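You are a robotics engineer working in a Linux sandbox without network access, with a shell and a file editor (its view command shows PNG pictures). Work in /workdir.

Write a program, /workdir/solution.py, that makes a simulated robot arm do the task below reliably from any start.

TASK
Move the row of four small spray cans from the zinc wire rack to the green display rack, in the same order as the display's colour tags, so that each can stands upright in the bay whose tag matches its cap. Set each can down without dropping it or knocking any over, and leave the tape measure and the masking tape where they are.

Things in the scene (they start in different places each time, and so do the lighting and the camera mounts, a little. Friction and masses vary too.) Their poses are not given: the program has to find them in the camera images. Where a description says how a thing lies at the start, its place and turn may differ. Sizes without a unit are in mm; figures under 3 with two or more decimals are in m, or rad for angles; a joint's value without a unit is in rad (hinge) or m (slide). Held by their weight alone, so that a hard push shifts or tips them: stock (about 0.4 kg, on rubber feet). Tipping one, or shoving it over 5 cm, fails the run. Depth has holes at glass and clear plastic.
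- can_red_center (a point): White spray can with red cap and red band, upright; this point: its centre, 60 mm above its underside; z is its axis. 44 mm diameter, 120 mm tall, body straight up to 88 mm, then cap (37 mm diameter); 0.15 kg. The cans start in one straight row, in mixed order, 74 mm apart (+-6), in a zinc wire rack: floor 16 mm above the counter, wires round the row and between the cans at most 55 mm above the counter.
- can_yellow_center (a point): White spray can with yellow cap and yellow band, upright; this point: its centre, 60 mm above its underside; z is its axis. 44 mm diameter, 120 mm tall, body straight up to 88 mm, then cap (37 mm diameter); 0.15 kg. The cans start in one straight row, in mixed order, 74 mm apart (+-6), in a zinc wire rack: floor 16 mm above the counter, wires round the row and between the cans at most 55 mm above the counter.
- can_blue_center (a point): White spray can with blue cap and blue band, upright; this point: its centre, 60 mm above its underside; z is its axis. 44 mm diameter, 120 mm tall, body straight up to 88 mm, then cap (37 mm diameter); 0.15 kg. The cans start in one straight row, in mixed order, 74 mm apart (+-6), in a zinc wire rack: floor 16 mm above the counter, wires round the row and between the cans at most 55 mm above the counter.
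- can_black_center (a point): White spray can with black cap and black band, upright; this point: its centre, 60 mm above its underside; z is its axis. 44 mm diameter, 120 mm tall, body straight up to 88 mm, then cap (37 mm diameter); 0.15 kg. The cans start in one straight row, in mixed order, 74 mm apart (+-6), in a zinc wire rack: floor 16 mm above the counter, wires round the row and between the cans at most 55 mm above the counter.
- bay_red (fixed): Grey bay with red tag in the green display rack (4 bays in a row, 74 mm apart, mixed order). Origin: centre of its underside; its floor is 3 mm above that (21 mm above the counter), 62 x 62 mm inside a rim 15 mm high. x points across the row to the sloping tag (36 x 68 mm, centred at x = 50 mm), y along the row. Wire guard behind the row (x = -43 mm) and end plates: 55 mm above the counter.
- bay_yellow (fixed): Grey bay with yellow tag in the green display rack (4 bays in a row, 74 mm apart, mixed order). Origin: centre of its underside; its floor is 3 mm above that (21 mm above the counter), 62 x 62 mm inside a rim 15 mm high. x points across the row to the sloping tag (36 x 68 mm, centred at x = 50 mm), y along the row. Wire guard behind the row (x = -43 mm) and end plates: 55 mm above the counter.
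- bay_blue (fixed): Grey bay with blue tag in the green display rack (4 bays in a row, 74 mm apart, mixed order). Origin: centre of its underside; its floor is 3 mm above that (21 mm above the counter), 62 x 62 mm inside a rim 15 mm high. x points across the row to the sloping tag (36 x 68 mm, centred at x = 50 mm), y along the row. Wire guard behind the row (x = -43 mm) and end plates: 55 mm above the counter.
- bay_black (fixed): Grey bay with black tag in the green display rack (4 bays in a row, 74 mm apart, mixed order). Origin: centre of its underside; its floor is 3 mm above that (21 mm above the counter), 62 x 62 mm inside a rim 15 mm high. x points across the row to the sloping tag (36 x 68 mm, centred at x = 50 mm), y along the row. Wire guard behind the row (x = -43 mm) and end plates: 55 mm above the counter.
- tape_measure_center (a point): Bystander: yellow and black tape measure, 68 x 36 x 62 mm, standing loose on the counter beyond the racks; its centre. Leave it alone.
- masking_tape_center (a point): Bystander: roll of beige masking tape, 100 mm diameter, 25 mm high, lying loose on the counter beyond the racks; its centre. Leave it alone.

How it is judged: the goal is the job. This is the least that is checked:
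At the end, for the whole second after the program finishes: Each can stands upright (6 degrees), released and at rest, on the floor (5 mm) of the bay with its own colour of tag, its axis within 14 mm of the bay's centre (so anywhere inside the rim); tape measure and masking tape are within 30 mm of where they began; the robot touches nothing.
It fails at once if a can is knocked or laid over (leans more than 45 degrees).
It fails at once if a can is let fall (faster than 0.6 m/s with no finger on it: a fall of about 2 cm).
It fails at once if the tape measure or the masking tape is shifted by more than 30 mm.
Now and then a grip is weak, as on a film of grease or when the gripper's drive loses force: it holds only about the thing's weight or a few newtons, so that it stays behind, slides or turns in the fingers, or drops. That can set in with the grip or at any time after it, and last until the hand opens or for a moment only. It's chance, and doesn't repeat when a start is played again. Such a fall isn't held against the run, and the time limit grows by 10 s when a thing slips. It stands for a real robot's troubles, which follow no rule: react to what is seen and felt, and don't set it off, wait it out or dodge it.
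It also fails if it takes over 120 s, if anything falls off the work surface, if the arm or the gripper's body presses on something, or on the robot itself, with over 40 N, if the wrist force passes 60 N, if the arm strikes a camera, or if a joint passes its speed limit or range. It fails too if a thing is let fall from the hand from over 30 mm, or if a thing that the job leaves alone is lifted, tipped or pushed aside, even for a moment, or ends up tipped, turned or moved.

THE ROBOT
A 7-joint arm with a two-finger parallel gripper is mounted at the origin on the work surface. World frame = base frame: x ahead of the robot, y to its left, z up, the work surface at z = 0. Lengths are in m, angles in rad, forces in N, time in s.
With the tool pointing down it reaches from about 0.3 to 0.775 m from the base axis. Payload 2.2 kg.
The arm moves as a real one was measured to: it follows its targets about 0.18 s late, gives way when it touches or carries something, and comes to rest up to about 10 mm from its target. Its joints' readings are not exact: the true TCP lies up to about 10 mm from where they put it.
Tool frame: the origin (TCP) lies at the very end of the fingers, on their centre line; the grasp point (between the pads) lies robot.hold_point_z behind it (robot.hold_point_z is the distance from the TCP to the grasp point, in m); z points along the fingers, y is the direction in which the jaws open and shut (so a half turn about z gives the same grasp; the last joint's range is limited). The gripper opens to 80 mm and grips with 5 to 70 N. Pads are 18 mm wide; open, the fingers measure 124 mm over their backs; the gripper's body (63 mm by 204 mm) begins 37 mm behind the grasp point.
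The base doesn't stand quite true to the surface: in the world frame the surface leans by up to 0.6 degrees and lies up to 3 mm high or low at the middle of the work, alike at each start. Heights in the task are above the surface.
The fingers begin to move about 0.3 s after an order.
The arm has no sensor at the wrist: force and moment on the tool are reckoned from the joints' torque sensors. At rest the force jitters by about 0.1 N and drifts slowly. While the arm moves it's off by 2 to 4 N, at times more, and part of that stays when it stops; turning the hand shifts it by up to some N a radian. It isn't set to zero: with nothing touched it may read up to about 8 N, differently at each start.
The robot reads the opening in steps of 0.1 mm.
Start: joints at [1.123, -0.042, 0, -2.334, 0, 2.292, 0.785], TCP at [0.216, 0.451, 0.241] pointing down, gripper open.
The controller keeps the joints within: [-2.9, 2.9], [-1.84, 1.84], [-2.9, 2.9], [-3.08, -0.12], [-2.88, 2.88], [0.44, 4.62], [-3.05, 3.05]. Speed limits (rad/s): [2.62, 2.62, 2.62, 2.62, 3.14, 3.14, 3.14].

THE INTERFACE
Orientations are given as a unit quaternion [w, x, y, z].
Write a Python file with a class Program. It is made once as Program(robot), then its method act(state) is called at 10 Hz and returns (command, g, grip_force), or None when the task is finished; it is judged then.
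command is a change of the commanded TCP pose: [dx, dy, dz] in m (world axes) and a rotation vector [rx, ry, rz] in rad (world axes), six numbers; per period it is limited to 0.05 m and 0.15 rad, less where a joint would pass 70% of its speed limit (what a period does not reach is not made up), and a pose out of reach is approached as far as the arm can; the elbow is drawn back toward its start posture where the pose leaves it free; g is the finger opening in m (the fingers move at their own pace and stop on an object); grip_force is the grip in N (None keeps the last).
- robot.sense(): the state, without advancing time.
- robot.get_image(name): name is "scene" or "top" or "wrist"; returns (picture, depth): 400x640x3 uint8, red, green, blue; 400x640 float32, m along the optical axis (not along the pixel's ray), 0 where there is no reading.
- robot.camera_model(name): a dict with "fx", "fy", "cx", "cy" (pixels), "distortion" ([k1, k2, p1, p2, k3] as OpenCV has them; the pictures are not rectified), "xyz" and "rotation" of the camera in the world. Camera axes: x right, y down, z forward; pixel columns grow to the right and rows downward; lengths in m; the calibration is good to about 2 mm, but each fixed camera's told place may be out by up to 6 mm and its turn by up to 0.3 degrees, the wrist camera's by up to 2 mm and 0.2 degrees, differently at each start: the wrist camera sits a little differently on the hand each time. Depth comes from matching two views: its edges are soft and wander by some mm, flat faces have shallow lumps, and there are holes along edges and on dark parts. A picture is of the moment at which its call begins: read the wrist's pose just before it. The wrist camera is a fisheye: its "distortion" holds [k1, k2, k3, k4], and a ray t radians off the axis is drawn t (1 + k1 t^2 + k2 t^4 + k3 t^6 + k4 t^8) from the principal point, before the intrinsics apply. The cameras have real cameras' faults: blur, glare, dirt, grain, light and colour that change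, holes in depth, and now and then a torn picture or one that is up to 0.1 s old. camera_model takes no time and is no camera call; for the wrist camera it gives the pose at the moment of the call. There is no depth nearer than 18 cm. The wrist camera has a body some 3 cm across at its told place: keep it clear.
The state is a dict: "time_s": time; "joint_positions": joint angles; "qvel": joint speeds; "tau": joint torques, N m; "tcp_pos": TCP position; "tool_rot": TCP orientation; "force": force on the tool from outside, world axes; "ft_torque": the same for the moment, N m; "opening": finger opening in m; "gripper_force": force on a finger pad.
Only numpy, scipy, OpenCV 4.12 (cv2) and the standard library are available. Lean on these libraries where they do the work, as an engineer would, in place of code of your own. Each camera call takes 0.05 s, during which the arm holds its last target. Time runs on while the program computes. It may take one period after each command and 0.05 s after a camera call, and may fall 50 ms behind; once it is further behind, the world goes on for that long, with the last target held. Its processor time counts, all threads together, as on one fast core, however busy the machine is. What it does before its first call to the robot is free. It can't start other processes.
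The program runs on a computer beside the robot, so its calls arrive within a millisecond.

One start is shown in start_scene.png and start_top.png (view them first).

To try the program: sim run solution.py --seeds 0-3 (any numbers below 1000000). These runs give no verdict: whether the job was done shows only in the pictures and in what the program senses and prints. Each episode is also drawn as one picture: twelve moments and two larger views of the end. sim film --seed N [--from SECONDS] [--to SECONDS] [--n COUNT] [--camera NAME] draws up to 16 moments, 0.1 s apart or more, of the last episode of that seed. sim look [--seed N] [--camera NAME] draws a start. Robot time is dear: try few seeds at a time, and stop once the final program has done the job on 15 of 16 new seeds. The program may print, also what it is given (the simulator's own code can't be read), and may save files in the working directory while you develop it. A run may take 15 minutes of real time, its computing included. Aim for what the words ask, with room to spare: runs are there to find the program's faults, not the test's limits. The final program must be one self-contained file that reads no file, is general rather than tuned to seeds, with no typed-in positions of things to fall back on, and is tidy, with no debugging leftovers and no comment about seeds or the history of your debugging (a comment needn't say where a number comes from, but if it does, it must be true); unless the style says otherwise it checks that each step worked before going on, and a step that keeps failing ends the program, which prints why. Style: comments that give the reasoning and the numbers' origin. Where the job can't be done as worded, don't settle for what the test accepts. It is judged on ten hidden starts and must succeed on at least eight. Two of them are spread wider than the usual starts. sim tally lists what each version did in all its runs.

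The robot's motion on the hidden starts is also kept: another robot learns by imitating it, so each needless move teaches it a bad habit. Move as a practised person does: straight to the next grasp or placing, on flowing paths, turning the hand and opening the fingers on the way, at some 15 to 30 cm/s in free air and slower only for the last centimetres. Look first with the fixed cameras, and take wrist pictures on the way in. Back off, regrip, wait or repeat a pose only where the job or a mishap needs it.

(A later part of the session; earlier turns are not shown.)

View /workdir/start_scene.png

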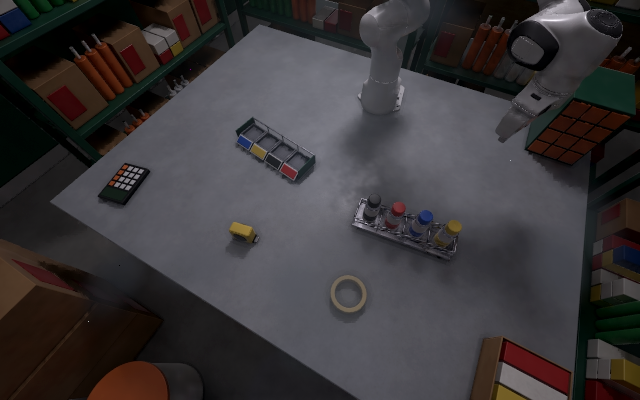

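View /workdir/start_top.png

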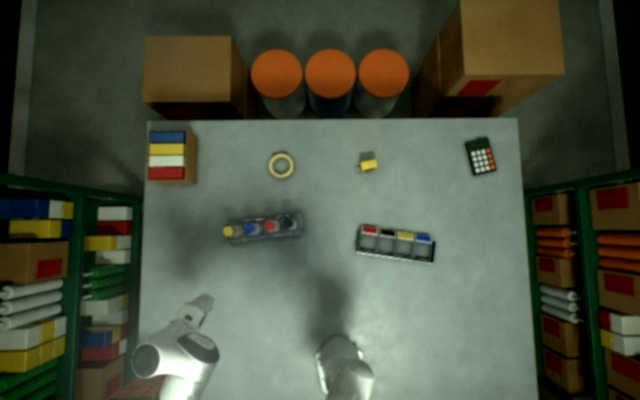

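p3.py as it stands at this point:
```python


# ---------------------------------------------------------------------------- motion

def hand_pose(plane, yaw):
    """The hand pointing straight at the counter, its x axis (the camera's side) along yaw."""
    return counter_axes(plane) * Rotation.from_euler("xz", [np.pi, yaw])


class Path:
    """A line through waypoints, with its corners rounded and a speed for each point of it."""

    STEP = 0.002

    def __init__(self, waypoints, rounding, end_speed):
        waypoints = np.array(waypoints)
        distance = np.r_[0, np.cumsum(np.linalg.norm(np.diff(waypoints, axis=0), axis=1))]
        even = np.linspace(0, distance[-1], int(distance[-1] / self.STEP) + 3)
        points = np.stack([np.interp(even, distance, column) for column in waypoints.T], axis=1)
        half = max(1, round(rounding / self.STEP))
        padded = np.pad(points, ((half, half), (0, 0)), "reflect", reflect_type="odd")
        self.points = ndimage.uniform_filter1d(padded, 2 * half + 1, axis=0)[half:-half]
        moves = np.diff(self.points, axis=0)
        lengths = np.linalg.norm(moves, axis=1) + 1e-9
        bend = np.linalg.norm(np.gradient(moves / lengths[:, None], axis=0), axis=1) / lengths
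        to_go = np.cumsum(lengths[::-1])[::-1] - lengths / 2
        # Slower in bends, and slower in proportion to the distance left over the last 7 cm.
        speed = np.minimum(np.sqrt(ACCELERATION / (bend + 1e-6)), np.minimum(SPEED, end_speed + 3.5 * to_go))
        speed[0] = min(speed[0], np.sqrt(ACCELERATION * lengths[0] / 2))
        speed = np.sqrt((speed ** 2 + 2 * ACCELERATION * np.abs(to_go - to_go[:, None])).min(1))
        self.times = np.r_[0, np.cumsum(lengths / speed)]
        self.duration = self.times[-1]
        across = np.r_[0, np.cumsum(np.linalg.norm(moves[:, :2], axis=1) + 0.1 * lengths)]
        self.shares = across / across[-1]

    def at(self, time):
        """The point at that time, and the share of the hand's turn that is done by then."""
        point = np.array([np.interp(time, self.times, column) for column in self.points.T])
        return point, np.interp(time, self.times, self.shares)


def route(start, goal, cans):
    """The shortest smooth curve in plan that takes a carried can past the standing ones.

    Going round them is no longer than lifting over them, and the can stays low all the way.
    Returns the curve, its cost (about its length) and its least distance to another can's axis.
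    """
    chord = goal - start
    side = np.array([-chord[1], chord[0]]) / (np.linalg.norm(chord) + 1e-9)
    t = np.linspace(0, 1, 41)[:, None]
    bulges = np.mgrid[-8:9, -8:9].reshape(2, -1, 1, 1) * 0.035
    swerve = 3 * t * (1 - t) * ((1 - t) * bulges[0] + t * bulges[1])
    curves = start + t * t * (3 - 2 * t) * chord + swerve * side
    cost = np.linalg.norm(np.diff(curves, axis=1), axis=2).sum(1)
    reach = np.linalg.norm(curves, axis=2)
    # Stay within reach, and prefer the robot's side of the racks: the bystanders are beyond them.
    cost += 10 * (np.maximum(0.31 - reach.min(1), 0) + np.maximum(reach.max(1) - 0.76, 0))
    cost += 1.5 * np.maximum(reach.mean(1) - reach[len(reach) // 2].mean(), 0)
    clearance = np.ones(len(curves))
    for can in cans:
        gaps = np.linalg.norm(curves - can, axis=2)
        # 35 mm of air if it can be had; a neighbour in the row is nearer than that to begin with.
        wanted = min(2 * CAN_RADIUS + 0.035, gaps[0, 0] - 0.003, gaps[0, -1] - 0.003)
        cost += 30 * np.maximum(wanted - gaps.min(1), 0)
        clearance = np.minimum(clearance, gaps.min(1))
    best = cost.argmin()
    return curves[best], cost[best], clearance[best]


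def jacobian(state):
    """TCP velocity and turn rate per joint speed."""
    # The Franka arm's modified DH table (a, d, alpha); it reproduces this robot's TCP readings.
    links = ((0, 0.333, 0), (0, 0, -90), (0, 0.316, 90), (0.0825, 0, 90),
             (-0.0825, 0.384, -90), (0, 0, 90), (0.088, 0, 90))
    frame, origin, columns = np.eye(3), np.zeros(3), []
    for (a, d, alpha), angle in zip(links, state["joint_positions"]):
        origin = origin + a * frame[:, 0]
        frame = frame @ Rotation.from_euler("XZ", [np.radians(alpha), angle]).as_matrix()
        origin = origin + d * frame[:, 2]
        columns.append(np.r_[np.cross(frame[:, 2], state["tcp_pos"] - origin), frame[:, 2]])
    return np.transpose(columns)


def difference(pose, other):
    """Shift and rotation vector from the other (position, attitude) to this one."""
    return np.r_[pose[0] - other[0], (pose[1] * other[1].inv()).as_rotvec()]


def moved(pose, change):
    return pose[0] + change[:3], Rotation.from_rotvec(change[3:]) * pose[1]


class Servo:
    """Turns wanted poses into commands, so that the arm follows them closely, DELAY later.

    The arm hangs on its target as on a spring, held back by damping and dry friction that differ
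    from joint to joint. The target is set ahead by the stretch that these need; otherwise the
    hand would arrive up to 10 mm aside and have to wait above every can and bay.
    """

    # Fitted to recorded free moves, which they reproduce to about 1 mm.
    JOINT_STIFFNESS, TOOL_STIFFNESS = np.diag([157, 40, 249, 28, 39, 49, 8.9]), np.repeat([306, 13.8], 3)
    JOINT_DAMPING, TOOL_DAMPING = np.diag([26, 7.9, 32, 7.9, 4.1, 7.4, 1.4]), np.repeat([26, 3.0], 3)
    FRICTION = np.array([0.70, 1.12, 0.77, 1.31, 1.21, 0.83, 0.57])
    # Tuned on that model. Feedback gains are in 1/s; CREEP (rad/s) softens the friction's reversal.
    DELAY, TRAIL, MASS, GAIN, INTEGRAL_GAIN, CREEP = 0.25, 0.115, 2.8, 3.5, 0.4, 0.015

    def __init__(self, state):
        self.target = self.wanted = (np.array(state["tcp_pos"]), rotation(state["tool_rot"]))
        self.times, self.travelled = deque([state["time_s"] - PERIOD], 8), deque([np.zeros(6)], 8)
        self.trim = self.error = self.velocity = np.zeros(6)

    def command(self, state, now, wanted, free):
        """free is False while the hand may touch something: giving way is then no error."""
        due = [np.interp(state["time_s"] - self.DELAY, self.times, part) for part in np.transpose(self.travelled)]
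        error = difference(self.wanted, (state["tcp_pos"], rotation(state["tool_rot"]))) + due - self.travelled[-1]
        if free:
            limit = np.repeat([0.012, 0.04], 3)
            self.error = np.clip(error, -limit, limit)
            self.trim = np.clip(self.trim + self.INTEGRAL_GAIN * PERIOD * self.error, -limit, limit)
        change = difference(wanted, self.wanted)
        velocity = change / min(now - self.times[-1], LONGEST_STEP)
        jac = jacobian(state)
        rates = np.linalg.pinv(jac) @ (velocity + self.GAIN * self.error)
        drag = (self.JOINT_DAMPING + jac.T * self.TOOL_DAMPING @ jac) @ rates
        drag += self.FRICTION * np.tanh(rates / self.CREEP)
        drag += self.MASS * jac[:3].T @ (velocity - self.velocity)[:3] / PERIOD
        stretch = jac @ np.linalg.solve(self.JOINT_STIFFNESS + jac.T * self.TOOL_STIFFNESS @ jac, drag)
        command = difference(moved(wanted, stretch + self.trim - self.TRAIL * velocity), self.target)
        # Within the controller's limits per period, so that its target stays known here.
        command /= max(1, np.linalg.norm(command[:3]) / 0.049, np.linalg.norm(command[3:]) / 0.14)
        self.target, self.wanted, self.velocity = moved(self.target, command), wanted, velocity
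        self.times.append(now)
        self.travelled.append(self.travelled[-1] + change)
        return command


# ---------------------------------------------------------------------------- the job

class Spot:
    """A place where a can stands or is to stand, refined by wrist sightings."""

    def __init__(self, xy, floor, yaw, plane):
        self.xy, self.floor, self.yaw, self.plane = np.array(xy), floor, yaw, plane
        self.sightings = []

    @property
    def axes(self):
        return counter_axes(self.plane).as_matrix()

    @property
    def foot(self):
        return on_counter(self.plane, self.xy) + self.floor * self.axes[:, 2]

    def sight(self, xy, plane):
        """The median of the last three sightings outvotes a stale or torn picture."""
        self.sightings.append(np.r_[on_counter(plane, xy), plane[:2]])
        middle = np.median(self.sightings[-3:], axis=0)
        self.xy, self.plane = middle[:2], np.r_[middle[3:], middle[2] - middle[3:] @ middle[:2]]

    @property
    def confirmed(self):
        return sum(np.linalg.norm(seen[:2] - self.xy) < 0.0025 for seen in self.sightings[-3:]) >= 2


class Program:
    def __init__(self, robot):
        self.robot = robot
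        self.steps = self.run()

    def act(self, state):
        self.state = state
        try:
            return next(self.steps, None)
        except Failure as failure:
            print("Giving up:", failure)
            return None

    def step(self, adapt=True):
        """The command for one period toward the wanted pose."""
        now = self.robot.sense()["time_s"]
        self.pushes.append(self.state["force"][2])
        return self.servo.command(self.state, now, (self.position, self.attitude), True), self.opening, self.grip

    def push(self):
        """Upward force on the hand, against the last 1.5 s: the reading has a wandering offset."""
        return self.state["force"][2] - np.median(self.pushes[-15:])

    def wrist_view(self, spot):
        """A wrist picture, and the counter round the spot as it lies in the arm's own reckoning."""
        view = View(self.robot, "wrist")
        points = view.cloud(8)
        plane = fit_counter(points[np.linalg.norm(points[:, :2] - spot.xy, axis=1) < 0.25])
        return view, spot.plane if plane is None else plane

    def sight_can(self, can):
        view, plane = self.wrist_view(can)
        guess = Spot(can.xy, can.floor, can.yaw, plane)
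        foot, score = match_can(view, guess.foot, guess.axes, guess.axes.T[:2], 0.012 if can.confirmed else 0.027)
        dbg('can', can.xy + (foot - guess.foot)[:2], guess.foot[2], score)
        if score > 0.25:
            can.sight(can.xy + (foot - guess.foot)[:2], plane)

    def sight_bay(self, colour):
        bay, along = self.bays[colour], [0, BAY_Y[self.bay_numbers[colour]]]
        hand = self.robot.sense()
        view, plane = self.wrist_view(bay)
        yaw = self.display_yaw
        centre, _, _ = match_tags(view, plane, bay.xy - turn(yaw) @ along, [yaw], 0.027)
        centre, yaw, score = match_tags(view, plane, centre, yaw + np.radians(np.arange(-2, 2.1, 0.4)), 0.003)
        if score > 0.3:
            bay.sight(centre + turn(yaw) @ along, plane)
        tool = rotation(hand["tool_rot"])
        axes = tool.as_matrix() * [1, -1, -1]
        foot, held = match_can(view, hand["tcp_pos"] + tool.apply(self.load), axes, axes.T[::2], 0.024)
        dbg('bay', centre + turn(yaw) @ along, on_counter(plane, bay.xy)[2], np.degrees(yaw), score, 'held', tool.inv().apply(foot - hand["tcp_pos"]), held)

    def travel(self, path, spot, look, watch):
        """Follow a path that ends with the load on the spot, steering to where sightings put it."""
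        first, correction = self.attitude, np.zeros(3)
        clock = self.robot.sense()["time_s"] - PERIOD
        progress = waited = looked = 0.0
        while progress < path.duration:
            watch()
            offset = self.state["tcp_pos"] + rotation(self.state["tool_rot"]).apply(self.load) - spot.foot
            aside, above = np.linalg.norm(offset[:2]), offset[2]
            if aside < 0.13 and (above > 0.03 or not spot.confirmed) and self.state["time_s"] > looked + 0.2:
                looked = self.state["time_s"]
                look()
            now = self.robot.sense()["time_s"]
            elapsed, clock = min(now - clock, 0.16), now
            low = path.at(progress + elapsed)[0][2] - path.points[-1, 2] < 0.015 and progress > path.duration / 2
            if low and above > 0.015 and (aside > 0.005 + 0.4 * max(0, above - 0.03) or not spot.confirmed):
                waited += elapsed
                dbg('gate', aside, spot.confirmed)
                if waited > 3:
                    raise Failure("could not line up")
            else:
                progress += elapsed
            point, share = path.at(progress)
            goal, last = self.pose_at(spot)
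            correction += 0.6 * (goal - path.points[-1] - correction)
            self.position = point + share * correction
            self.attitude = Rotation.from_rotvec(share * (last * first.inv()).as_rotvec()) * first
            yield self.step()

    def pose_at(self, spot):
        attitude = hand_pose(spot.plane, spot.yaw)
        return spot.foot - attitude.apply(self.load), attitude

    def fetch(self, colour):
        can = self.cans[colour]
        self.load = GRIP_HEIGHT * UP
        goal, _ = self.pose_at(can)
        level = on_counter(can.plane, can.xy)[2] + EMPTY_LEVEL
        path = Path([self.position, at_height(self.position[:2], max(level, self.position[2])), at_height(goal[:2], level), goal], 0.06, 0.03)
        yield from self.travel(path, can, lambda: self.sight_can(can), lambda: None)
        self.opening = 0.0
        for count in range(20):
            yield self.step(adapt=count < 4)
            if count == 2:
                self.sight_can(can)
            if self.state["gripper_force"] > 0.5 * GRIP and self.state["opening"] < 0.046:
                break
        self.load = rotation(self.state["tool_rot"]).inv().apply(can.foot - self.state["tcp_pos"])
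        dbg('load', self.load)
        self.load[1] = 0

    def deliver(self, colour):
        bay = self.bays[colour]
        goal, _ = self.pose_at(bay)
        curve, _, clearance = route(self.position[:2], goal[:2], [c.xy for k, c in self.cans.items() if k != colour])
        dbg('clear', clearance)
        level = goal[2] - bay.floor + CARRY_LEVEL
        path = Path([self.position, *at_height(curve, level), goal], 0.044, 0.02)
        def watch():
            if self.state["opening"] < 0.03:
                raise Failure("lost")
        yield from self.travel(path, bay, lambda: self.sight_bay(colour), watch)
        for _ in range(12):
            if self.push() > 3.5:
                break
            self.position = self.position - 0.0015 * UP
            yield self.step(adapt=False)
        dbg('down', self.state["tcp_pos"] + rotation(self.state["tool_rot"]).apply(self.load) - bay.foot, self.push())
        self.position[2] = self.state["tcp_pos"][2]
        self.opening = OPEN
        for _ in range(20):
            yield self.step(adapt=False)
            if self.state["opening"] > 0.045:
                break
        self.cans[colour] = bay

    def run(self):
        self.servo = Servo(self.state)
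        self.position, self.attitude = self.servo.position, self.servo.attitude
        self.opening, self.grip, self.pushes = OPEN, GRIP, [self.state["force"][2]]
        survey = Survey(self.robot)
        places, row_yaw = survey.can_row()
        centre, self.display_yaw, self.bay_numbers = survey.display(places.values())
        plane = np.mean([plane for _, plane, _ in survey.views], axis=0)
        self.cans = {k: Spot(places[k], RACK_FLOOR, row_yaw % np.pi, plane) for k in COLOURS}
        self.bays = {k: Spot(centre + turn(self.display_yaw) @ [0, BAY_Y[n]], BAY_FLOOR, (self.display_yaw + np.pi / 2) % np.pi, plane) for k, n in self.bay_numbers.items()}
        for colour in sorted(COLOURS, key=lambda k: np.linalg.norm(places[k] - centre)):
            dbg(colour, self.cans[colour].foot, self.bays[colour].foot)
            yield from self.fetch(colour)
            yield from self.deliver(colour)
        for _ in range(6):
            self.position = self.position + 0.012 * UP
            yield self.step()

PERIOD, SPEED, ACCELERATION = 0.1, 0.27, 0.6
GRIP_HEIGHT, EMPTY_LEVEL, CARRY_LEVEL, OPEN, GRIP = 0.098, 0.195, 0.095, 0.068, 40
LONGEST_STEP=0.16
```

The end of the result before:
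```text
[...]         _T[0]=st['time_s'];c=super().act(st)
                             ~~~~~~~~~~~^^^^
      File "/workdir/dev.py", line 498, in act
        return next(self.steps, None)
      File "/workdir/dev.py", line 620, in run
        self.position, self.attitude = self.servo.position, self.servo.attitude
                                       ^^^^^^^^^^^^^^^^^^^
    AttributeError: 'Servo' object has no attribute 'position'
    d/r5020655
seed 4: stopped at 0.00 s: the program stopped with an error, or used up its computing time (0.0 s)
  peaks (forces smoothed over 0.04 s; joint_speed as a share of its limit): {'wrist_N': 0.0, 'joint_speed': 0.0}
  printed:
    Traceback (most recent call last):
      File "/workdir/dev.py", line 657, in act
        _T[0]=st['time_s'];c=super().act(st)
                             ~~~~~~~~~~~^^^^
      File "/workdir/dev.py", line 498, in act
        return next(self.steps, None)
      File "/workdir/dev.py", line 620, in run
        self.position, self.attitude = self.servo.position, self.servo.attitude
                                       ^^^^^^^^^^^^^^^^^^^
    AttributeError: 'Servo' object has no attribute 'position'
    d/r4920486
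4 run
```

```bash
cd /workdir; sed -i 's/= self.servo.position, self.servo.attitude/= self.servo.wanted/' p3.py
cat p1.py p2.py p3.py dbg.py > dev.py; sim run dev.py --seeds 1-4; sed -n 1,125p d/r4753993/log; grep -hE 'down|gate|load|clear' d/r4753993/log d/r4732163/log d/r5020655/log d/r4920486/log
```

```text
seed 1: ran (37.4 s, 0.15 s of it while the program computed)
  peaks (forces smoothed over 0.04 s; joint_speed as a share of its limit): {'wrist_N': 4.96, 'joint_speed': 0.42}
  printed:
    d/r4753993
seed 2: ran (20.66 s, 0.16 s of it while the program computed)
  peaks (forces smoothed over 0.04 s; joint_speed as a share of its limit): {'wrist_N': 4.35, 'joint_speed': 0.32}
  printed:
    d/r4732163
    Giving up: lost
seed 3: ran (36.7 s, 0.15 s of it while the program computed)
  peaks (forces smoothed over 0.04 s; joint_speed as a share of its limit): {'wrist_N': 4.73, 'joint_speed': 0.34}
  printed:
    d/r5020655
seed 4: ran (34.2 s, 0.15 s of it while the program computed)
  peaks (forces smoothed over 0.04 s; joint_speed as a share of its limit): {'wrist_N': 4.72, 'joint_speed': 0.38}
  printed:
    d/r4920486
seed 1 drawn, picture: /workdir/pics/film_27_1.png
seed 2 drawn, picture: /workdir/pics/film_27_2.png
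seed 3 drawn, picture: /workdir/pics/film_27_3.png
seed 4 drawn, picture: /workdir/pics/film_27_4.png
4 run
   0.00 blue [0.5251, -0.1755, 0.0092] [0.5584, 0.2726, 0.0191]
0.00 p  216.6  451.0  241.9 | ref-p    1.3   -2.7   -0.2 | F    0.1   -4.2   -1.4 | op 80.5 gf 0.0 | (0.068, 40)
0.35 p  216.7  451.0  241.9 | ref-p    5.0  -10.2   -0.9 | F   -0.0   -4.0   -1.3 | op 80.5 gf 0.0 | (0.068, 40)
0.45 p  217.3  450.0  241.5 | ref-p   10.6  -22.1   -1.6 | F   -0.4   -2.7   -0.7 | op 80.5 gf 0.0 | (0.068, 40)
0.55 p  219.8  444.4  239.8 | ref-p   17.1  -34.7   -1.4 | F   -0.5   -3.3   -1.2 | op 80.5 gf 0.0 | (0.068, 40)
0.65 p  225.2  433.9  238.0 | ref-p   23.1  -47.4   -1.6 | F    0.5   -1.8   -1.4 | op 74.4 gf 0.0 | (0.068, 40)
0.75 p  233.5  418.5  237.0 | ref-p   26.7  -56.2   -2.6 | F   -1.2   -1.8   -2.7 | op 68.8 gf 0.0 | (0.068, 40)
0.85 p  244.5  398.1  236.3 | ref-p   27.6  -60.0   -4.1 | F    0.3   -3.1   -0.5 | op 68.1 gf 0.0 | (0.068, 40)
0.95 p  256.5  374.5  235.8 | ref-p   27.5  -60.5   -5.6 | F   -0.5   -1.5   -1.3 | op 68.0 gf 0.0 | (0.068, 40)
1.05 p  268.3  349.9  234.9 | ref-p   27.5  -60.1   -6.7 | F    0.6   -4.2   -1.2 | op 68.0 gf 0.0 | (0.068, 40)
1.15 p  279.7  325.1  233.0 | ref-p   27.9  -59.5   -6.9 | F    0.6   -2.8   -2.0 | op 68.0 gf 0.0 | (0.068, 40)
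1.25 p  291.0  300.7  230.3 | ref-p   28.5  -59.3   -6.3 | F    0.6   -3.2   -1.0 | op 68.0 gf 0.0 | (0.068, 40)
1.35 p  302.4  276.8  227.4 | ref-p   29.0  -59.5   -5.5 | F    0.1   -3.9   -1.3 | op 68.0 gf 0.0 | (0.068, 40)
1.45 p  313.9  253.1  224.8 | ref-p   29.3  -60.0   -4.9 | F    0.4   -3.0   -1.9 | op 68.0 gf 0.0 | (0.068, 40)
1.55 p  325.7  229.4  222.6 | ref-p   29.5  -60.4   -4.8 | F    1.2   -2.3   -1.5 | op 68.0 gf 0.0 | (0.068, 40)
1.65 p  337.4  205.5  220.7 | ref-p   29.6  -60.6   -4.9 | F    0.2   -3.1   -1.3 | op 68.0 gf 0.0 | (0.068, 40)
1.75 p  349.1  181.5  218.9 | ref-p   29.7  -60.8   -5.2 | F   -0.1   -3.5   -1.7 | op 68.0 gf 0.0 | (0.068, 40)
1.85 p  360.5  157.5  217.3 | ref-p   30.2  -61.0   -5.7 | F    0.2   -2.9   -2.1 | op 68.0 gf 0.0 | (0.068, 40)
1.95 p  370.8  133.8  216.3 | ref-p   31.8  -61.4   -6.8 | F    1.2   -2.8   -0.9 | op 68.0 gf 0.0 | (0.068, 40)
2.05 p  381.2  110.9  214.7 | ref-p   33.3  -62.7   -7.3 | F    0.4   -3.2   -2.0 | op 68.0 gf 0.0 | (0.068, 40)
2.15 p  393.8   88.2  212.6 | ref-p   32.6  -64.2   -7.2 | F   -0.3   -2.5   -2.2 | op 68.0 gf 0.0 | (0.068, 40)
2.25 p  407.3   64.3  210.0 | ref-p   30.9  -64.5   -6.6 | F    1.4   -1.4   -1.3 | op 68.0 gf 0.0 | (0.068, 40)
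2.35 p  420.6   38.9  207.1 | ref-p   29.5  -63.2   -5.9 | F    1.7   -2.4   -2.2 | op 68.0 gf 0.0 | (0.068, 40)
2.45 p  432.2   14.6  204.4 | ref-p   29.7  -63.0   -5.2 | F    0.7   -2.4   -2.1 | op 68.0 gf 0.0 | (0.068, 40)
2.55 p  443.7   -9.1  202.4 | ref-p   30.1  -63.5   -5.3 | F    0.8   -2.7   -1.5 | op 68.0 gf 0.0 | (0.068, 40)
2.65 p  455.5  -33.4  201.0 | ref-p   30.1  -63.4   -6.0 | F    0.5   -3.1   -1.2 | op 68.0 gf 0.0 | (0.068, 40)
2.75 p  467.5  -57.8  199.7 | ref-p   30.0  -63.1   -6.7 | F    1.1   -3.0   -2.4 | op 68.0 gf 0.0 | (0.068, 40)
   2.85 can [0.533, -0.1829] 0.0236 0.2237
2.85 p  479.9  -82.4  198.2 | ref-p   31.8  -67.6  -13.1 | F    0.4   -3.2   -1.1 | op 68.0 gf 0.0 | (0.068, 40)
3.00 p  496.9 -117.9  194.7 | ref-p   21.1  -44.7  -20.1 | F    0.4   -3.6   -1.5 | op 68.0 gf 0.0 | (0.068, 40)
   3.10 can [0.5309, -0.1835] 0.0226 0.3178
3.10 p  506.4 -137.7  190.1 | ref-p   19.8  -39.9  -30.9 | F   -0.1   -2.7   -1.1 | op 68.0 gf 0.0 | (0.068, 40)
3.25 p  515.9 -162.5  176.6 | ref-p   12.5  -18.9  -29.5 | F    1.7   -3.6   -2.4 | op 68.0 gf 0.0 | (0.068, 40)
   3.35 can [0.5306, -0.1835] 0.0221 0.3315
   3.35 gate 0.012 True
3.35 p  522.3 -173.9  166.6 | ref-p    6.4   -8.1  -18.3 | F    0.2   -3.7   -1.1 | op 68.0 gf 0.0 | (0.068, 40)
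3.50 p  528.0 -182.3  148.6 | ref-p    1.0   -0.1  -10.8 | F    2.0   -3.0   -3.6 | op 68.0 gf 0.0 | (0.068, 40)
3.60 p  528.9 -183.0  142.5 | ref-p    0.2    0.4  -12.3 | F    1.7   -2.1   -2.5 | op 68.0 gf 0.0 | (0.068, 40)
3.70 p  529.5 -182.9  138.6 | ref-p   -0.3    0.3  -13.8 | F    1.3   -2.5   -2.5 | op 68.0 gf 0.0 | (0.068, 40)
3.80 p  529.3 -183.6  133.1 | ref-p   -0.1    1.0  -12.0 | F    0.7   -1.5   -2.9 | op 68.0 gf 0.0 | (0.068, 40)
3.90 p  529.1 -184.2  128.5 | ref-p    0.1    1.6   -8.1 | F    0.1   -2.4   -1.1 | op 68.0 gf 0.0 | (0.068, 40)
4.00 p  529.2 -184.2  124.1 | ref-p   -0.0    1.6   -3.7 | F    0.2   -2.7   -1.5 | op 68.0 gf 0.0 | (0.0, 40)
4.10 p  529.3 -183.5  120.7 | ref-p   -0.1    0.9   -0.3 | F    0.3   -2.2   -2.8 | op 68.0 gf 0.0 | (0.0, 40)
4.20 p  529.5 -182.3  119.5 | ref-p   -0.3   -0.3    0.9 | F    0.6   -3.0   -1.8 | op 68.0 gf 0.0 | (0.0, 40)
   4.30 can [0.5304, -0.1829] 0.022 0.3516
4.30 p  529.5 -181.8  119.2 | ref-p   -0.3   -0.9    1.2 | F    0.1   -2.7   -1.9 | op 68.0 gf 0.0 | (0.0, 40)
4.45 p  529.1 -182.3  118.8 | ref-p    0.1   -0.3    1.6 | F   -0.2   -3.2   -2.5 | op 57.2 gf 0.0 | (0.0, 40)
4.55 p  529.1 -182.4  118.5 | ref-p    0.0   -0.3    1.9 | F   -0.1   -2.9   -2.6 | op 47.3 gf 0.0 | (0.0, 40)
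4.65 p  529.5 -182.1  118.3 | ref-p   -0.4   -0.5    2.1 | F   -0.5   -3.3   -2.0 | op 37.4 gf 0.1 | (0.0, 40)
   4.75 load [-0.0007, -0.0001, 0.0963]
   4.75 clear 0.0744
4.75 p  529.4 -182.8  118.4 | ref-p   -0.2    0.2    5.0 | F    0.0   -2.7   -2.7 | op 36.3 gf 40.0 | (0.0, 40)
4.85 p  529.0 -184.1  118.6 | ref-p    0.2    1.5   13.2 | F    0.6   -3.4   -2.4 | op 36.3 gf 40.0 | (0.0, 40)
4.95 p  529.2 -184.5  120.2 | ref-p    0.0    1.9   26.0 | F    0.7   -4.2   -3.3 | op 36.3 gf 40.0 | (0.0, 40)
5.05 p  529.7 -182.7  125.0 | ref-p   -0.4    2.8   39.1 | F    0.6   -3.2   -3.3 | op 36.3 gf 40.0 | (0.0, 40)
5.15 p  529.9 -180.2  134.7 | ref-p   -0.1    7.5   42.2 | F    1.3   -2.5   -2.7 | op 36.3 gf 40.0 | (0.0, 40)
5.25 p  529.4 -177.5  149.5 | ref-p    1.2   16.3   35.6 | F    0.5   -2.5   -3.2 | op 36.3 gf 40.0 | (0.0, 40)
5.35 p  528.9 -173.6  165.8 | ref-p    2.7   29.4   23.3 | F    0.5   -4.8   -2.4 | op 36.3 gf 40.0 | (0.0, 40)
5.45 p  529.6 -166.1  179.6 | ref-p    3.5   45.3    9.8 | F   -0.1   -5.6   -1.7 | op 36.3 gf 40.0 | (0.0, 40)
5.55 p  531.1 -153.3  188.2 | ref-p    3.7   59.3    1.1 | F    1.1   -4.4   -2.2 | op 36.3 gf 40.0 | (0.0, 40)
5.65 p  532.2 -134.4  190.8 | ref-p    4.3   67.4   -1.4 | F   -0.1   -4.5   -3.2 | op 36.3 gf 40.0 | (0.0, 40)
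5.75 p  533.4 -109.5  189.6 | ref-p    4.9   69.5   -0.2 | F    1.3   -4.6   -2.0 | op 36.3 gf 40.0 | (0.0, 40)
5.85 p  535.0  -81.7  187.8 | ref-p    4.9   68.6    1.6 | F    0.2   -4.5   -3.1 | op 36.3 gf 40.0 | (0.0, 40)
5.95 p  536.9  -53.4  186.8 | ref-p    4.8   67.3    2.6 | F   -0.1   -2.9   -3.3 | op 36.3 gf 40.0 | (0.0, 40)
6.05 p  538.8  -25.9  187.0 | ref-p    4.6   66.7    2.4 | F    2.1   -3.6   -2.3 | op 36.3 gf 40.0 | (0.0, 40)
6.15 p  539.5    0.8  187.3 | ref-p    5.6   66.9    2.1 | F    0.2   -3.0   -2.7 | op 36.3 gf 40.0 | (0.0, 40)
6.25 p  540.1   26.5  188.5 | ref-p    6.7   68.2    0.8 | F    0.1   -2.9   -2.8 | op 36.3 gf 40.0 | (0.0, 40)
6.35 p  542.3   51.9  190.7 | ref-p    6.2   69.7   -1.3 | F   -0.1   -4.3   -3.1 | op 36.3 gf 40.0 | (0.0, 40)
6.45 p  545.5   78.0  191.2 | ref-p    4.8   70.6   -1.8 | F    1.5   -3.1   -2.2 | op 36.3 gf 40.0 | (0.0, 40)
6.55 p  548.3  105.2  190.1 | ref-p    3.6   70.3   -0.7 | F    2.2   -1.9   -2.7 | op 36.3 gf 40.0 | (0.0, 40)
6.65 p  550.4  132.8  188.5 | ref-p    3.3   69.7    0.9 | F    1.7   -2.1   -2.3 | op 36.3 gf 40.0 | (0.0, 40)
   6.75 bay [0.565, 0.2737] 0.0097 -1.6 0.4628 held [0.0008, 0.0, 0.0948] 0.4095
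6.75 p  551.8  160.2  187.4 | ref-p    6.5   78.8    7.6 | F    1.1   -3.6   -3.2 | op 36.3 gf 40.0 | (0.0, 40)
6.90 p  553.7  198.2  187.6 | ref-p    6.7   57.1    5.3 | F    1.4   -2.9   -4.2 | op 36.3 gf 40.0 | (0.0, 40)
   7.00 bay [0.5655, 0.2737] 0.0103 -1.6 0.6367 held [0.0008, 0.0, 0.0948] 0.4225
7.00 p  556.9  220.3  190.5 | ref-p    5.1   49.3  -11.2 | F    2.9   -3.3   -1.9 | op 36.3 gf 40.0 | (0.0, 40)
7.15 p  559.2  250.5  191.5 | ref-p    3.2   23.2  -27.4 | F    1.0   -2.0   -1.7 | op 36.3 gf 40.0 | (0.0, 40)
   7.25 bay [0.5655, 0.2734] 0.0105 -1.6 0.7112 held [0.0011, -0.0, 0.0945] 0.4189
7.25 p  560.0  262.9  185.3 | ref-p    2.8   11.1  -38.2 | F    0.2   -2.3   -1.6 | op 36.3 gf 40.0 | (0.0, 40)
7.40 p  561.0  273.7  166.1 | ref-p    1.9    0.4  -26.4 | F    1.4   -2.0   -2.4 | op 36.3 gf 40.0 | (0.0, 40)
7.50 p  562.0  275.2  153.0 | ref-p    0.8   -1.2  -18.5 | F    0.5   -1.8   -2.3 | op 36.3 gf 40.0 | (0.0, 40)
7.60 p  562.8  275.5  142.2 | ref-p    0.1   -1.5  -11.4 | F    1.5   -2.1   -3.1 | op 36.3 gf 40.0 | (0.0, 40)
7.70 p  562.9  275.1  134.4 | ref-p    0.0   -1.1   -6.3 | F    2.2   -2.6   -2.6 | op 36.3 gf 40.0 | (0.0, 40)
7.80 p  562.9  274.5  129.7 | ref-p   -0.0   -0.5   -2.2 | F    2.2   -2.6   -1.6 | op 36.3 gf 40.0 | (0.0, 40)
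7.90 p  563.1  273.8  127.5 | ref-p   -0.2    0.2   -1.4 | F    2.1   -2.8   -2.4 | op 36.3 gf 40.0 | (0.0, 40)
8.00 p  563.3  273.5  127.5 | ref-p   -0.4    0.5   -3.0 | F    2.2   -3.3   -1.4 | op 36.3 gf 40.0 | (0.0, 40)
   8.10 down [0.0003, -0.0003, -0.0002] 5.4261
8.10 p  563.3  273.7  127.3 | ref-p   -0.4    0.3    0.0 | F    1.0   -4.1    3.1 | op 36.3 gf 40.0 | (0.068, 40)
8.20 p  563.4  274.2  127.4 | ref-p   -0.6   -0.1   -0.0 | F    2.2   -3.1   -0.1 | op 36.3 gf 40.0 | (0.068, 40)
8.30 p  563.4  274.3  127.5 | ref-p   -0.5   -0.2   -0.2 | F    2.0   -3.1   -1.3 | op 36.3 gf 40.0 | (0.068, 40)
8.40 p  563.5  274.1  127.5 | ref-p   -0.6   -0.1   -0.1 | F    2.1   -2.9   -1.3 | op 36.3 gf 40.0 | (0.068, 40)
8.50 p  563.7  273.8  127.5 | ref-p   -0.8    0.2   -0.2 | F    2.0   -2.8   -0.2 | op 42.5 gf 0.0 | (0.068, 40)
   8.60 black [0.4997, -0.2512, 0.0084] [0.5609, 0.3466, 0.0199]
8.60 p  563.9  273.3  127.5 | ref-p   -1.0    0.7    2.9 | F    1.5   -2.6   -0.4 | op 52.0 gf 0.0 | (0.068, 40)
8.70 p  564.1  273.0  127.5 | ref-p   -1.2    0.4   11.2 | F    1.3   -2.8   -0.4 | op 61.9 gf 0.0 | (0.068, 40)
8.80 p  564.4  273.2  129.1 | ref-p   -1.9   -2.8   23.6 | F    1.2   -2.2   -1.3 | op 67.3 gf 0.0 | (0.068, 40)
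8.90 p  564.2  273.2  134.6 | ref-p   -2.7  -10.6   33.4 | F    0.8   -2.5   -1.4 | op 67.9 gf 0.0 | (0.068, 40)
9.00 p  563.9  271.4  145.1 | ref-p   -3.8  -20.8   33.6 | F    1.2   -1.7   -2.7 | op 68.0 gf 0.0 | (0.068, 40)
9.10 p  563.2  266.0  159.2 | ref-p   -5.2  -32.4   26.2 | F    1.5   -2.8   -1.8 | op 68.0 gf 0.0 | (0.068, 40)
9.20 p  561.8  256.4  172.8 | ref-p   -6.6  -46.2   14.6 | F    1.7   -1.3   -0.4 | op 68.0 gf 0.0 | (0.068, 40)
9.30 p  560.2  242.4  182.8 | ref-p   -8.3  -59.0    4.5 | F    1.3    0.2   -1.1 | op 68.0 gf 0.0 | (0.068, 40)
9.40 p  557.0  221.7  188.0 | ref-p   -8.3  -65.1   -0.6 | F    0.6   -1.0   -1.9 | op 68.0 gf 0.0 | (0.068, 40)
9.50 p  553.9  196.1  189.6 | ref-p   -8.3  -66.3   -2.3 | F    1.7   -2.4   -0.5 | op 68.0 gf 0.0 | (0.068, 40)
9.60 p  551.2  168.8  189.8 | ref-p   -8.9  -65.8   -2.4 | F    1.5   -1.8   -1.1 | op 68.0 gf 0.0 | (0.068, 40)
9.70 p  548.3  141.8  189.3 | ref-p   -9.2  -65.6   -2.0 | F    1.5   -1.5   -0.9 | op 68.0 gf 0.0 | (0.068, 40)
9.80 p  544.9  115.1  188.6 | ref-p   -9.1  -65.7   -1.3 | F   -0.3   -3.0   -1.2 | op 68.0 gf 0.0 | (0.068, 40)
9.90 p  541.3   88.7  188.1 | ref-p   -8.7  -66.1   -0.7 | F    0.1   -1.6   -2.0 | op 68.0 gf 0.0 | (0.068, 40)
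10.00 p  537.7   62.3  188.0 | ref-p   -8.4  -66.5   -0.7 | F    1.5   -2.2   -2.0 | op 68.0 gf 0.0 | (0.068, 40)
10.10 p  534.3   35.6  188.3 | ref-p   -8.2  -66.7   -0.9 | F    1.1   -2.6   -1.4 | op 68.0 gf 0.0 | (0.068, 40)
10.20 p  531.0    8.9  188.5 | ref-p   -8.1  -66.7   -1.1 | F    2.3   -2.3   -2.2 | op 68.0 gf 0.0 | (0.068, 40)
10.30 p  527.6  -17.9  188.6 | ref-p   -8.0  -66.7   -1.2 | F    1.6   -2.2   -2.4 | op 68.0 gf 0.0 | (0.068, 40)
10.40 p  524.4  -44.6  188.4 | ref-p   -8.0  -66.8   -1.1 | F    1.3   -3.0   -1.4 | op 68.0 gf 0.0 | (0.068, 40)
10.50 p  521.2  -71.2  188.4 | ref-p   -8.0  -67.1   -1.1 | F    2.4   -1.4   -1.1 | op 68.0 gf 0.0 | (0.068, 40)
10.60 p  516.9  -97.4  188.6 | ref-p   -7.0  -67.7   -1.2 | F    2.6   -2.2   -2.7 | op 68.0 gf 0.0 | (0.068, 40)
   10.70 can [0.5106, -0.2558] 0.0233 0.2972
10.70 p  512.6 -123.0  188.9 | ref-p   -2.3  -82.4    6.0 | F    0.6   -2.4   -2.3 | op 68.0 gf 0.0 | (0.068, 40)
10.85 p  510.2 -159.7  189.5 | ref-p    0.1  -65.6    4.1 | F    0.9   -1.9   -2.1 | op 68.0 gf 0.0 | (0.068, 40)
   10.95 can [0.5094, -0.2576] 0.0228 0.3423
10.95 p  512.5 -183.9  192.5 | ref-p   -3.6  -61.0  -12.6 | F    0.7   -2.4   -1.6 | op 68.0 gf 0.0 | (0.068, 40)
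11.10 p  511.5 -219.0  193.2 | ref-p   -3.1  -33.6  -28.7 | F    0.6   -3.3   -1.7 | op 68.0 gf 0.0 | (0.068, 40)
   11.20 can [0.5085, -0.2579] 0.022 0.4251
11.20 p  509.1 -235.4  186.7 | ref-p   -1.1  -20.7  -43.4 | F    0.4   -4.3   -0.0 | op 68.0 gf 0.0 | (0.068, 40)
11.35 p  505.6 -253.1  167.8 | ref-p    2.2   -3.3  -33.6 | F    0.9   -3.7   -1.8 | op 68.0 gf 0.0 | (0.068, 40)
   11.45 can [0.5082, -0.2573] 0.0217 0.4383
11.45 p  505.6 -257.5  153.7 | ref-p    1.8    1.0  -29.0 | F    1.0   -4.5   -0.8 | op 68.0 gf 0.0 | (0.068, 40)
   3.35 gate 0.012 True
   4.75 load [-0.0007, -0.0001, 0.0963]
   4.75 clear 0.0744
   8.10 down [0.0003, -0.0003, -0.0002] 5.4261
   12.55 load [-0.0015, 0.0002, 0.0972]
   12.55 clear 0.064
   16.75 down [0.0016, -0.0012, -0.0006] 4.5056
   21.65 load [-0.0013, -0.0012, 0.0981]
   21.65 clear 0.0649
   25.50 down [0.0013, -0.0007, -0.0005] 3.9179
   30.10 load [-0.0004, -0.0008, 0.099]
   30.10 clear 0.0716
   35.00 down [0.0013, -0.0009, -0.0005] 6.2972
   2.61 gate 0.0128 False
   2.71 gate 0.0063 True
   4.01 load [0.0013, 0.0004, 0.0964]
   4.01 clear 0.0806
   7.06 down [0.0013, 0.0003, -0.0015] 5.4982
   10.01 gate 0.0175 False
   10.11 gate 0.0108 True
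   11.41 load [0.0017, 0.0004, 0.0985]
   11.41 clear 0.0787
   14.51 down [0.0009, 0.0002, -0.0006] 3.9684
   17.46 gate 0.0156 False
   17.56 gate 0.0111 True
   18.86 load [0.0011, -0.0004, 0.0979]
   18.86 clear 0.0784
   3.25 gate 0.0181 True
   4.65 load [-0.0, 0.0008, 0.0971]
   4.65 clear 0.0685
   8.70 down [0.0011, 0.0004, -0.0003] 4.187
   13.50 load [-0.0014, -0.0012, 0.0983]
   13.50 clear 0.0702
   17.35 down [0.0013, -0.0002, 0.0001] 4.4634
   22.20 load [-0.0008, -0.0006, 0.0982]
   22.20 clear 0.0751
   25.75 down [0.0004, -0.0005, -0.0003] 4.5194
   30.55 load [-0.0009, -0.0004, 0.0982]
   30.55 clear 0.076
   34.30 down [-0.0005, 0.0011, -0.0001] 3.5293
   3.80 load [-0.0004, -0.0001, 0.0978]
   3.80 clear 0.0766
   6.65 down [0.0002, 0.0008, -0.0011] 4.4203
   10.45 load [0.0023, -0.0008, 0.0987]
   10.45 clear 0.0715
   14.05 down [0.0014, 0.0007, -0.001] 4.7554
   18.45 load [0.0017, -0.0012, 0.0982]
   18.45 clear 0.079
   22.60 down [0.0006, 0.0005, -0.0015] 5.9682
   27.80 load [0.0015, -0.0005, 0.098]
   27.80 clear 0.0728
   31.80 down [-0.0003, 0.0021, -0.0008] 6.7717
```

```bash
cd /workdir; tail -18 d/r4732163/log; for d in d/r*; do echo $d; awk '/0.0, 40/{print $(NF-5),$(NF-3)}' $d/log | awk '$1<37'| sort | uniq -c | tr '\n' ';'; echo; done; sim film --seed 2 --from 18.6 --to 20.6 --n 12 --camera wrist
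```

```text
17.91 p  528.6  246.7  137.4 | ref-p   -0.9    1.2  -12.8 | F   -0.4   -0.9   -4.5 | op 68.0 gf 0.0 | (0.068, 40)
18.01 p  529.0  246.9  132.5 | ref-p   -1.2    0.9   -8.8 | F    0.5   -1.0   -4.8 | op 68.0 gf 0.0 | (0.068, 40)
18.11 p  528.3  248.4  127.8 | ref-p   -0.5   -0.5   -4.1 | F   -0.1   -0.5   -4.2 | op 68.0 gf 0.0 | (0.0, 40)
18.21 p  527.8  249.4  124.7 | ref-p    0.0   -1.5   -1.0 | F    0.4    0.2   -3.8 | op 68.0 gf 0.0 | (0.0, 40)
18.31 p  527.7  248.8  123.9 | ref-p    0.1   -0.9   -0.2 | F    0.2    0.5   -3.4 | op 68.0 gf 0.0 | (0.0, 40)
   18.41 can [0.5301, 0.2493] 0.0255 0.4106
18.41 p  528.2  247.8  123.8 | ref-p   -0.4    0.1   -0.1 | F    0.2    0.7   -3.2 | op 68.0 gf 0.0 | (0.0, 40)
18.56 p  528.9  246.3  123.8 | ref-p   -1.0    1.5   -0.0 | F   -0.1    0.4   -4.0 | op 57.2 gf 0.0 | (0.0, 40)
18.66 p  528.9  246.1  123.7 | ref-p   -1.1    1.8   -0.0 | F   -0.1    0.5   -4.3 | op 47.3 gf 0.0 | (0.0, 40)
18.76 p  528.7  246.6  123.7 | ref-p   -0.9    1.3    0.0 | F   -1.3    0.3   -4.0 | op 37.4 gf 0.3 | (0.0, 40)
   18.86 load [0.0011, -0.0004, 0.0979]
   18.86 clear 0.0784
18.86 p  528.4  247.2  123.6 | ref-p   -0.5    0.7    3.1 | F    0.3    0.4   -3.2 | op 36.3 gf 39.8 | (0.0, 40)
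18.96 p  528.4  247.1  123.7 | ref-p   -0.6    0.8   11.4 | F   -1.3    0.7   -5.0 | op 36.3 gf 40.0 | (0.0, 40)
19.06 p  528.6  247.2  124.6 | ref-p   -0.8    0.7   24.9 | F   -0.4    0.7   -5.8 | op 36.8 gf 5.4 | (0.0, 40)
19.16 p  528.7  246.8  129.1 | ref-p   -0.3   -1.4   38.4 | F   -0.8    1.0   -6.5 | op 36.8 gf 5.1 | (0.0, 40)
19.26 p  528.6  246.0  139.2 | ref-p    1.2   -7.5   41.3 | F    0.0    0.1   -6.2 | op 36.7 gf 5.1 | (0.0, 40)
19.36 p  528.2  243.9  154.4 | ref-p    1.6   -5.4   26.1 | F    0.3   -0.1   -6.3 | op 25.3 gf 0.0 | None
d/r4732163
      1 36.3 39.8;      2 36.3 39.9;     57 36.3 40.0;      1 36.7 5.1;      1 36.8 5.1;      1 36.8 5.4;
d/r4753993
    121 36.3 40.0;     34 36.4 30.2;      1 36.4 30.4;
d/r4760091
      1 36.3 39.7;     33 36.3 39.8;    118 36.3 39.9;
d/r4920486
     43 36.3 39.9;     96 36.3 40.0;
d/r5020655
     37 36.3 39.9;    109 36.3 40.0;
picture: /workdir/pics/part_0_2.png
```

View /workdir/pics/part_0_2.png

```bash
cd /workdir; grep -B3 -A1 'gf 30' d/r4753993/log
```

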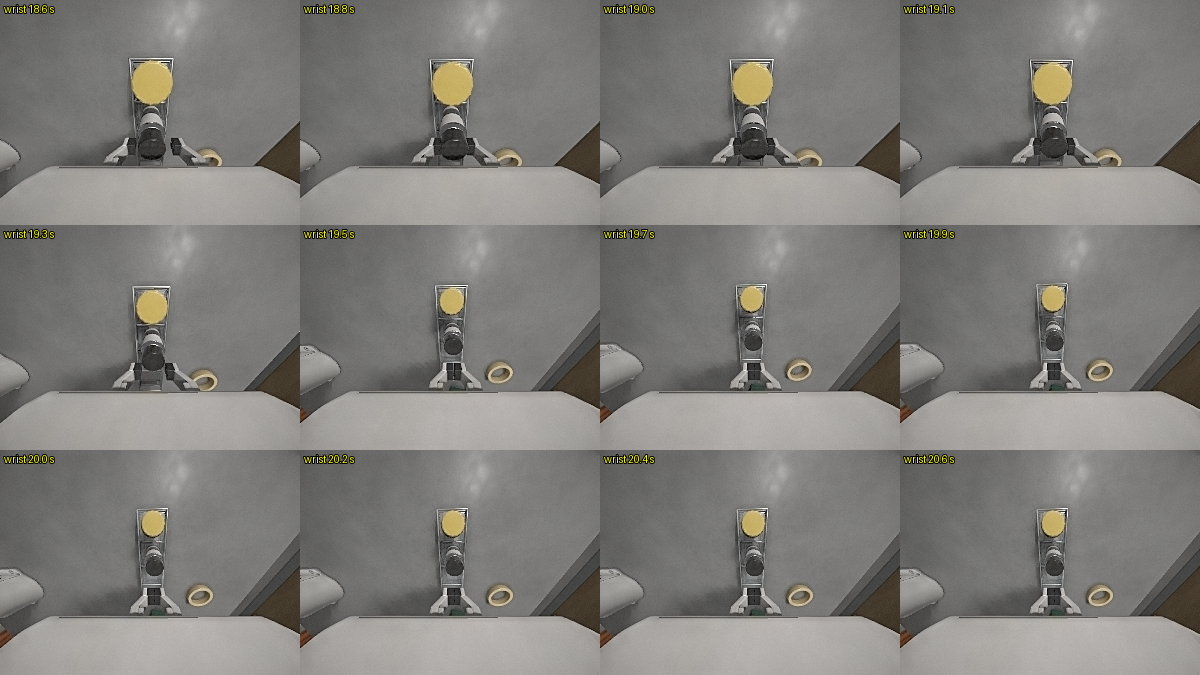

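```text
   21.65 clear 0.0649
21.65 p  487.9 -326.3  119.5 | ref-p   -1.1   -1.1    3.5 | F    1.5   -3.6   -0.2 | op 36.3 gf 40.0 | (0.0, 40)
21.75 p  488.0 -326.3  119.6 | ref-p   -1.1   -1.2   11.8 | F    1.3   -3.6   -2.0 | op 36.3 gf 40.0 | (0.0, 40)
21.85 p  487.5 -326.9  120.3 | ref-p   -0.6   -0.6   25.5 | F    1.4   -3.0   -2.9 | op 36.4 gf 30.4 | (0.0, 40)
21.95 p  486.4 -327.7  124.5 | ref-p    0.8    2.6   39.5 | F    0.1   -4.4   -4.6 | op 36.4 gf 30.2 | (0.0, 40)
22.05 p  486.0 -326.8  134.2 | ref-p    2.0    8.6   42.9 | F    1.1   -3.7   -4.3 | op 36.4 gf 30.2 | (0.0, 40)
22.15 p  486.3 -323.8  149.5 | ref-p    3.2   16.6   36.2 | F    0.8   -3.5   -3.1 | op 36.4 gf 30.2 | (0.0, 40)
22.25 p  487.4 -318.8  166.5 | ref-p    4.3   28.1   23.6 | F    1.1   -4.5   -1.8 | op 36.4 gf 30.2 | (0.0, 40)
22.35 p  489.1 -311.2  180.7 | ref-p    5.5   43.3    9.8 | F    0.8   -3.9   -1.5 | op 36.4 gf 30.2 | (0.0, 40)
22.45 p  491.1 -299.5  189.2 | ref-p    7.0   58.3    1.2 | F    0.2   -5.2   -2.0 | op 36.4 gf 30.2 | (0.0, 40)
22.55 p  492.5 -280.7  191.6 | ref-p    9.1   66.3   -1.1 | F    0.4   -4.6   -2.2 | op 36.4 gf 30.2 | (0.0, 40)
22.65 p  495.4 -255.7  190.6 | ref-p    9.7   68.1   -0.1 | F    0.6   -3.8   -2.4 | op 36.4 gf 30.2 | (0.0, 40)
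22.75 p  499.5 -227.8  189.3 | ref-p    9.1   67.0    1.1 | F    1.8   -3.6   -2.9 | op 36.4 gf 30.2 | (0.0, 40)
22.85 p  503.7 -199.8  188.9 | ref-p    8.4   65.7    1.6 | F    1.0   -3.1   -3.0 | op 36.4 gf 30.2 | (0.0, 40)
22.95 p  507.3 -172.6  189.1 | ref-p    8.3   65.3    1.3 | F    1.1   -2.2   -1.8 | op 36.4 gf 30.2 | (0.0, 40)
23.05 p  510.4 -146.4  189.8 | ref-p    8.7   65.9    0.7 | F    0.3   -2.1   -2.5 | op 36.4 gf 30.2 | (0.0, 40)
23.15 p  513.4 -120.6  190.3 | ref-p    9.2   66.8    0.2 | F    1.1   -3.3   -3.0 | op 36.4 gf 30.2 | (0.0, 40)
23.25 p  516.5  -94.3  190.4 | ref-p    9.6   67.3    0.0 | F    1.4   -4.4   -2.6 | op 36.4 gf 30.2 | (0.0, 40)
23.35 p  519.9  -67.7  190.3 | ref-p    9.7   67.5    0.2 | F    1.3   -3.7   -2.8 | op 36.4 gf 30.2 | (0.0, 40)
23.45 p  522.7  -40.7  190.4 | ref-p   10.3   67.3    0.1 | F    1.3   -2.3   -2.4 | op 36.4 gf 30.2 | (0.0, 40)
23.55 p  525.0  -14.3  190.6 | ref-p   11.5   67.6   -0.2 | F    0.7   -2.8   -3.0 | op 36.4 gf 30.2 | (0.0, 40)
23.65 p  529.1   11.6  191.0 | ref-p   10.9   68.5   -0.6 | F    1.3   -3.2   -2.5 | op 36.4 gf 30.2 | (0.0, 40)
23.75 p  534.0   37.4  190.9 | ref-p    9.6   69.5   -0.5 | F    1.1   -3.5   -2.9 | op 36.4 gf 30.2 | (0.0, 40)
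23.85 p  538.6   63.8  190.4 | ref-p    8.4   69.8    0.0 | F    2.2   -4.3   -2.4 | op 36.4 gf 30.2 | (0.0, 40)
   23.95 bay [0.5623, 0.1989] 0.0087 -1.6 0.2749 held [0.0005, -0.0, 0.0966] 0.4319
23.95 p  542.6   90.7  189.8 | ref-p    8.9   76.8   -0.5 | F    1.8   -2.5   -3.2 | op 36.4 gf 30.2 | (0.0, 40)
24.10 p  546.9  129.2  189.2 | ref-p    6.5   53.1   -5.5 | F    0.1   -3.8   -2.8 | op 36.4 gf 30.2 | (0.0, 40)
   24.20 bay [0.5627, 0.1992] 0.0094 -2.0 0.4556 held [0.0005, 0.0, 0.0966] 0.4317
24.20 p  549.3  150.7  188.7 | ref-p    8.5   45.5  -14.3 | F    1.6   -2.7   -2.8 | op 36.4 gf 30.2 | (0.0, 40)
24.35 p  552.0  178.0  183.3 | ref-p    7.4   21.9  -21.7 | F    0.6   -2.8   -2.4 | op 36.4 gf 30.2 | (0.0, 40)
   24.45 bay [0.5632, 0.1986] 0.0097 -1.6 0.5509 held [0.0005, -0.0, 0.0966] 0.4501
24.45 p  555.0  190.0  177.7 | ref-p    5.0   10.0  -31.5 | F    1.1   -2.7   -1.7 | op 36.4 gf 30.2 | (0.0, 40)
24.60 p  557.2  201.4  162.7 | ref-p    3.0   -1.5  -23.0 | F    2.4   -1.8   -2.4 | op 36.4 gf 30.2 | (0.0, 40)
24.70 p  558.3  202.3  151.4 | ref-p    2.0   -2.4  -16.6 | F    1.1   -1.1   -2.3 | op 36.4 gf 30.2 | (0.0, 40)
24.80 p  560.1  200.8  142.0 | ref-p    0.3   -0.9  -10.6 | F    0.9   -2.4   -2.5 | op 36.4 gf 30.2 | (0.0, 40)
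24.90 p  561.0  199.0  135.0 | ref-p   -0.6    0.9   -6.1 | F    2.1   -3.2   -2.4 | op 36.4 gf 30.2 | (0.0, 40)
25.00 p  561.1  198.3  130.5 | ref-p   -0.7    1.6   -1.8 | F    2.1   -2.7   -2.8 | op 36.4 gf 30.2 | (0.0, 40)
25.10 p  560.6  199.0  128.4 | ref-p   -0.2    0.9   -1.2 | F    2.2   -2.9   -1.6 | op 36.4 gf 30.2 | (0.0, 40)
25.20 p  560.2  200.3  128.5 | ref-p    0.2   -0.4   -2.8 | F    2.3   -2.0   -1.4 | op 36.4 gf 30.2 | (0.0, 40)
25.30 p  560.2  200.6  128.4 | ref-p    0.2   -0.7   -4.2 | F    1.6   -2.2    0.4 | op 36.4 gf 30.2 | (0.0, 40)
25.40 p  560.7  200.0  128.2 | ref-p   -0.3   -0.1   -5.5 | F    0.6   -2.1    0.7 | op 36.4 gf 30.2 | (0.0, 40)
   25.50 down [0.0013, -0.0007, -0.0005] 3.9179
25.50 p  561.2  199.6  128.1 | ref-p   -0.9    0.3    0.0 | F    0.5   -1.7    1.5 | op 36.4 gf 30.2 | (0.068, 40)
25.60 p  561.3  199.7  128.1 | ref-p   -1.0    0.2    0.1 | F    1.0   -1.8    0.6 | op 36.4 gf 30.2 | (0.068, 40)
25.70 p  561.3  199.6  128.2 | ref-p   -0.9    0.3   -0.0 | F    2.3   -1.5   -2.4 | op 36.4 gf 30.2 | (0.068, 40)
25.80 p  561.4  199.0  128.2 | ref-p   -1.1    0.9   -0.0 | F    2.0   -1.5   -0.9 | op 36.4 gf 30.2 | (0.068, 40)
25.90 p  561.5  198.6  127.9 | ref-p   -1.1    1.3    0.3 | F    1.6   -1.6   -1.4 | op 42.6 gf 0.0 | (0.068, 40)
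```

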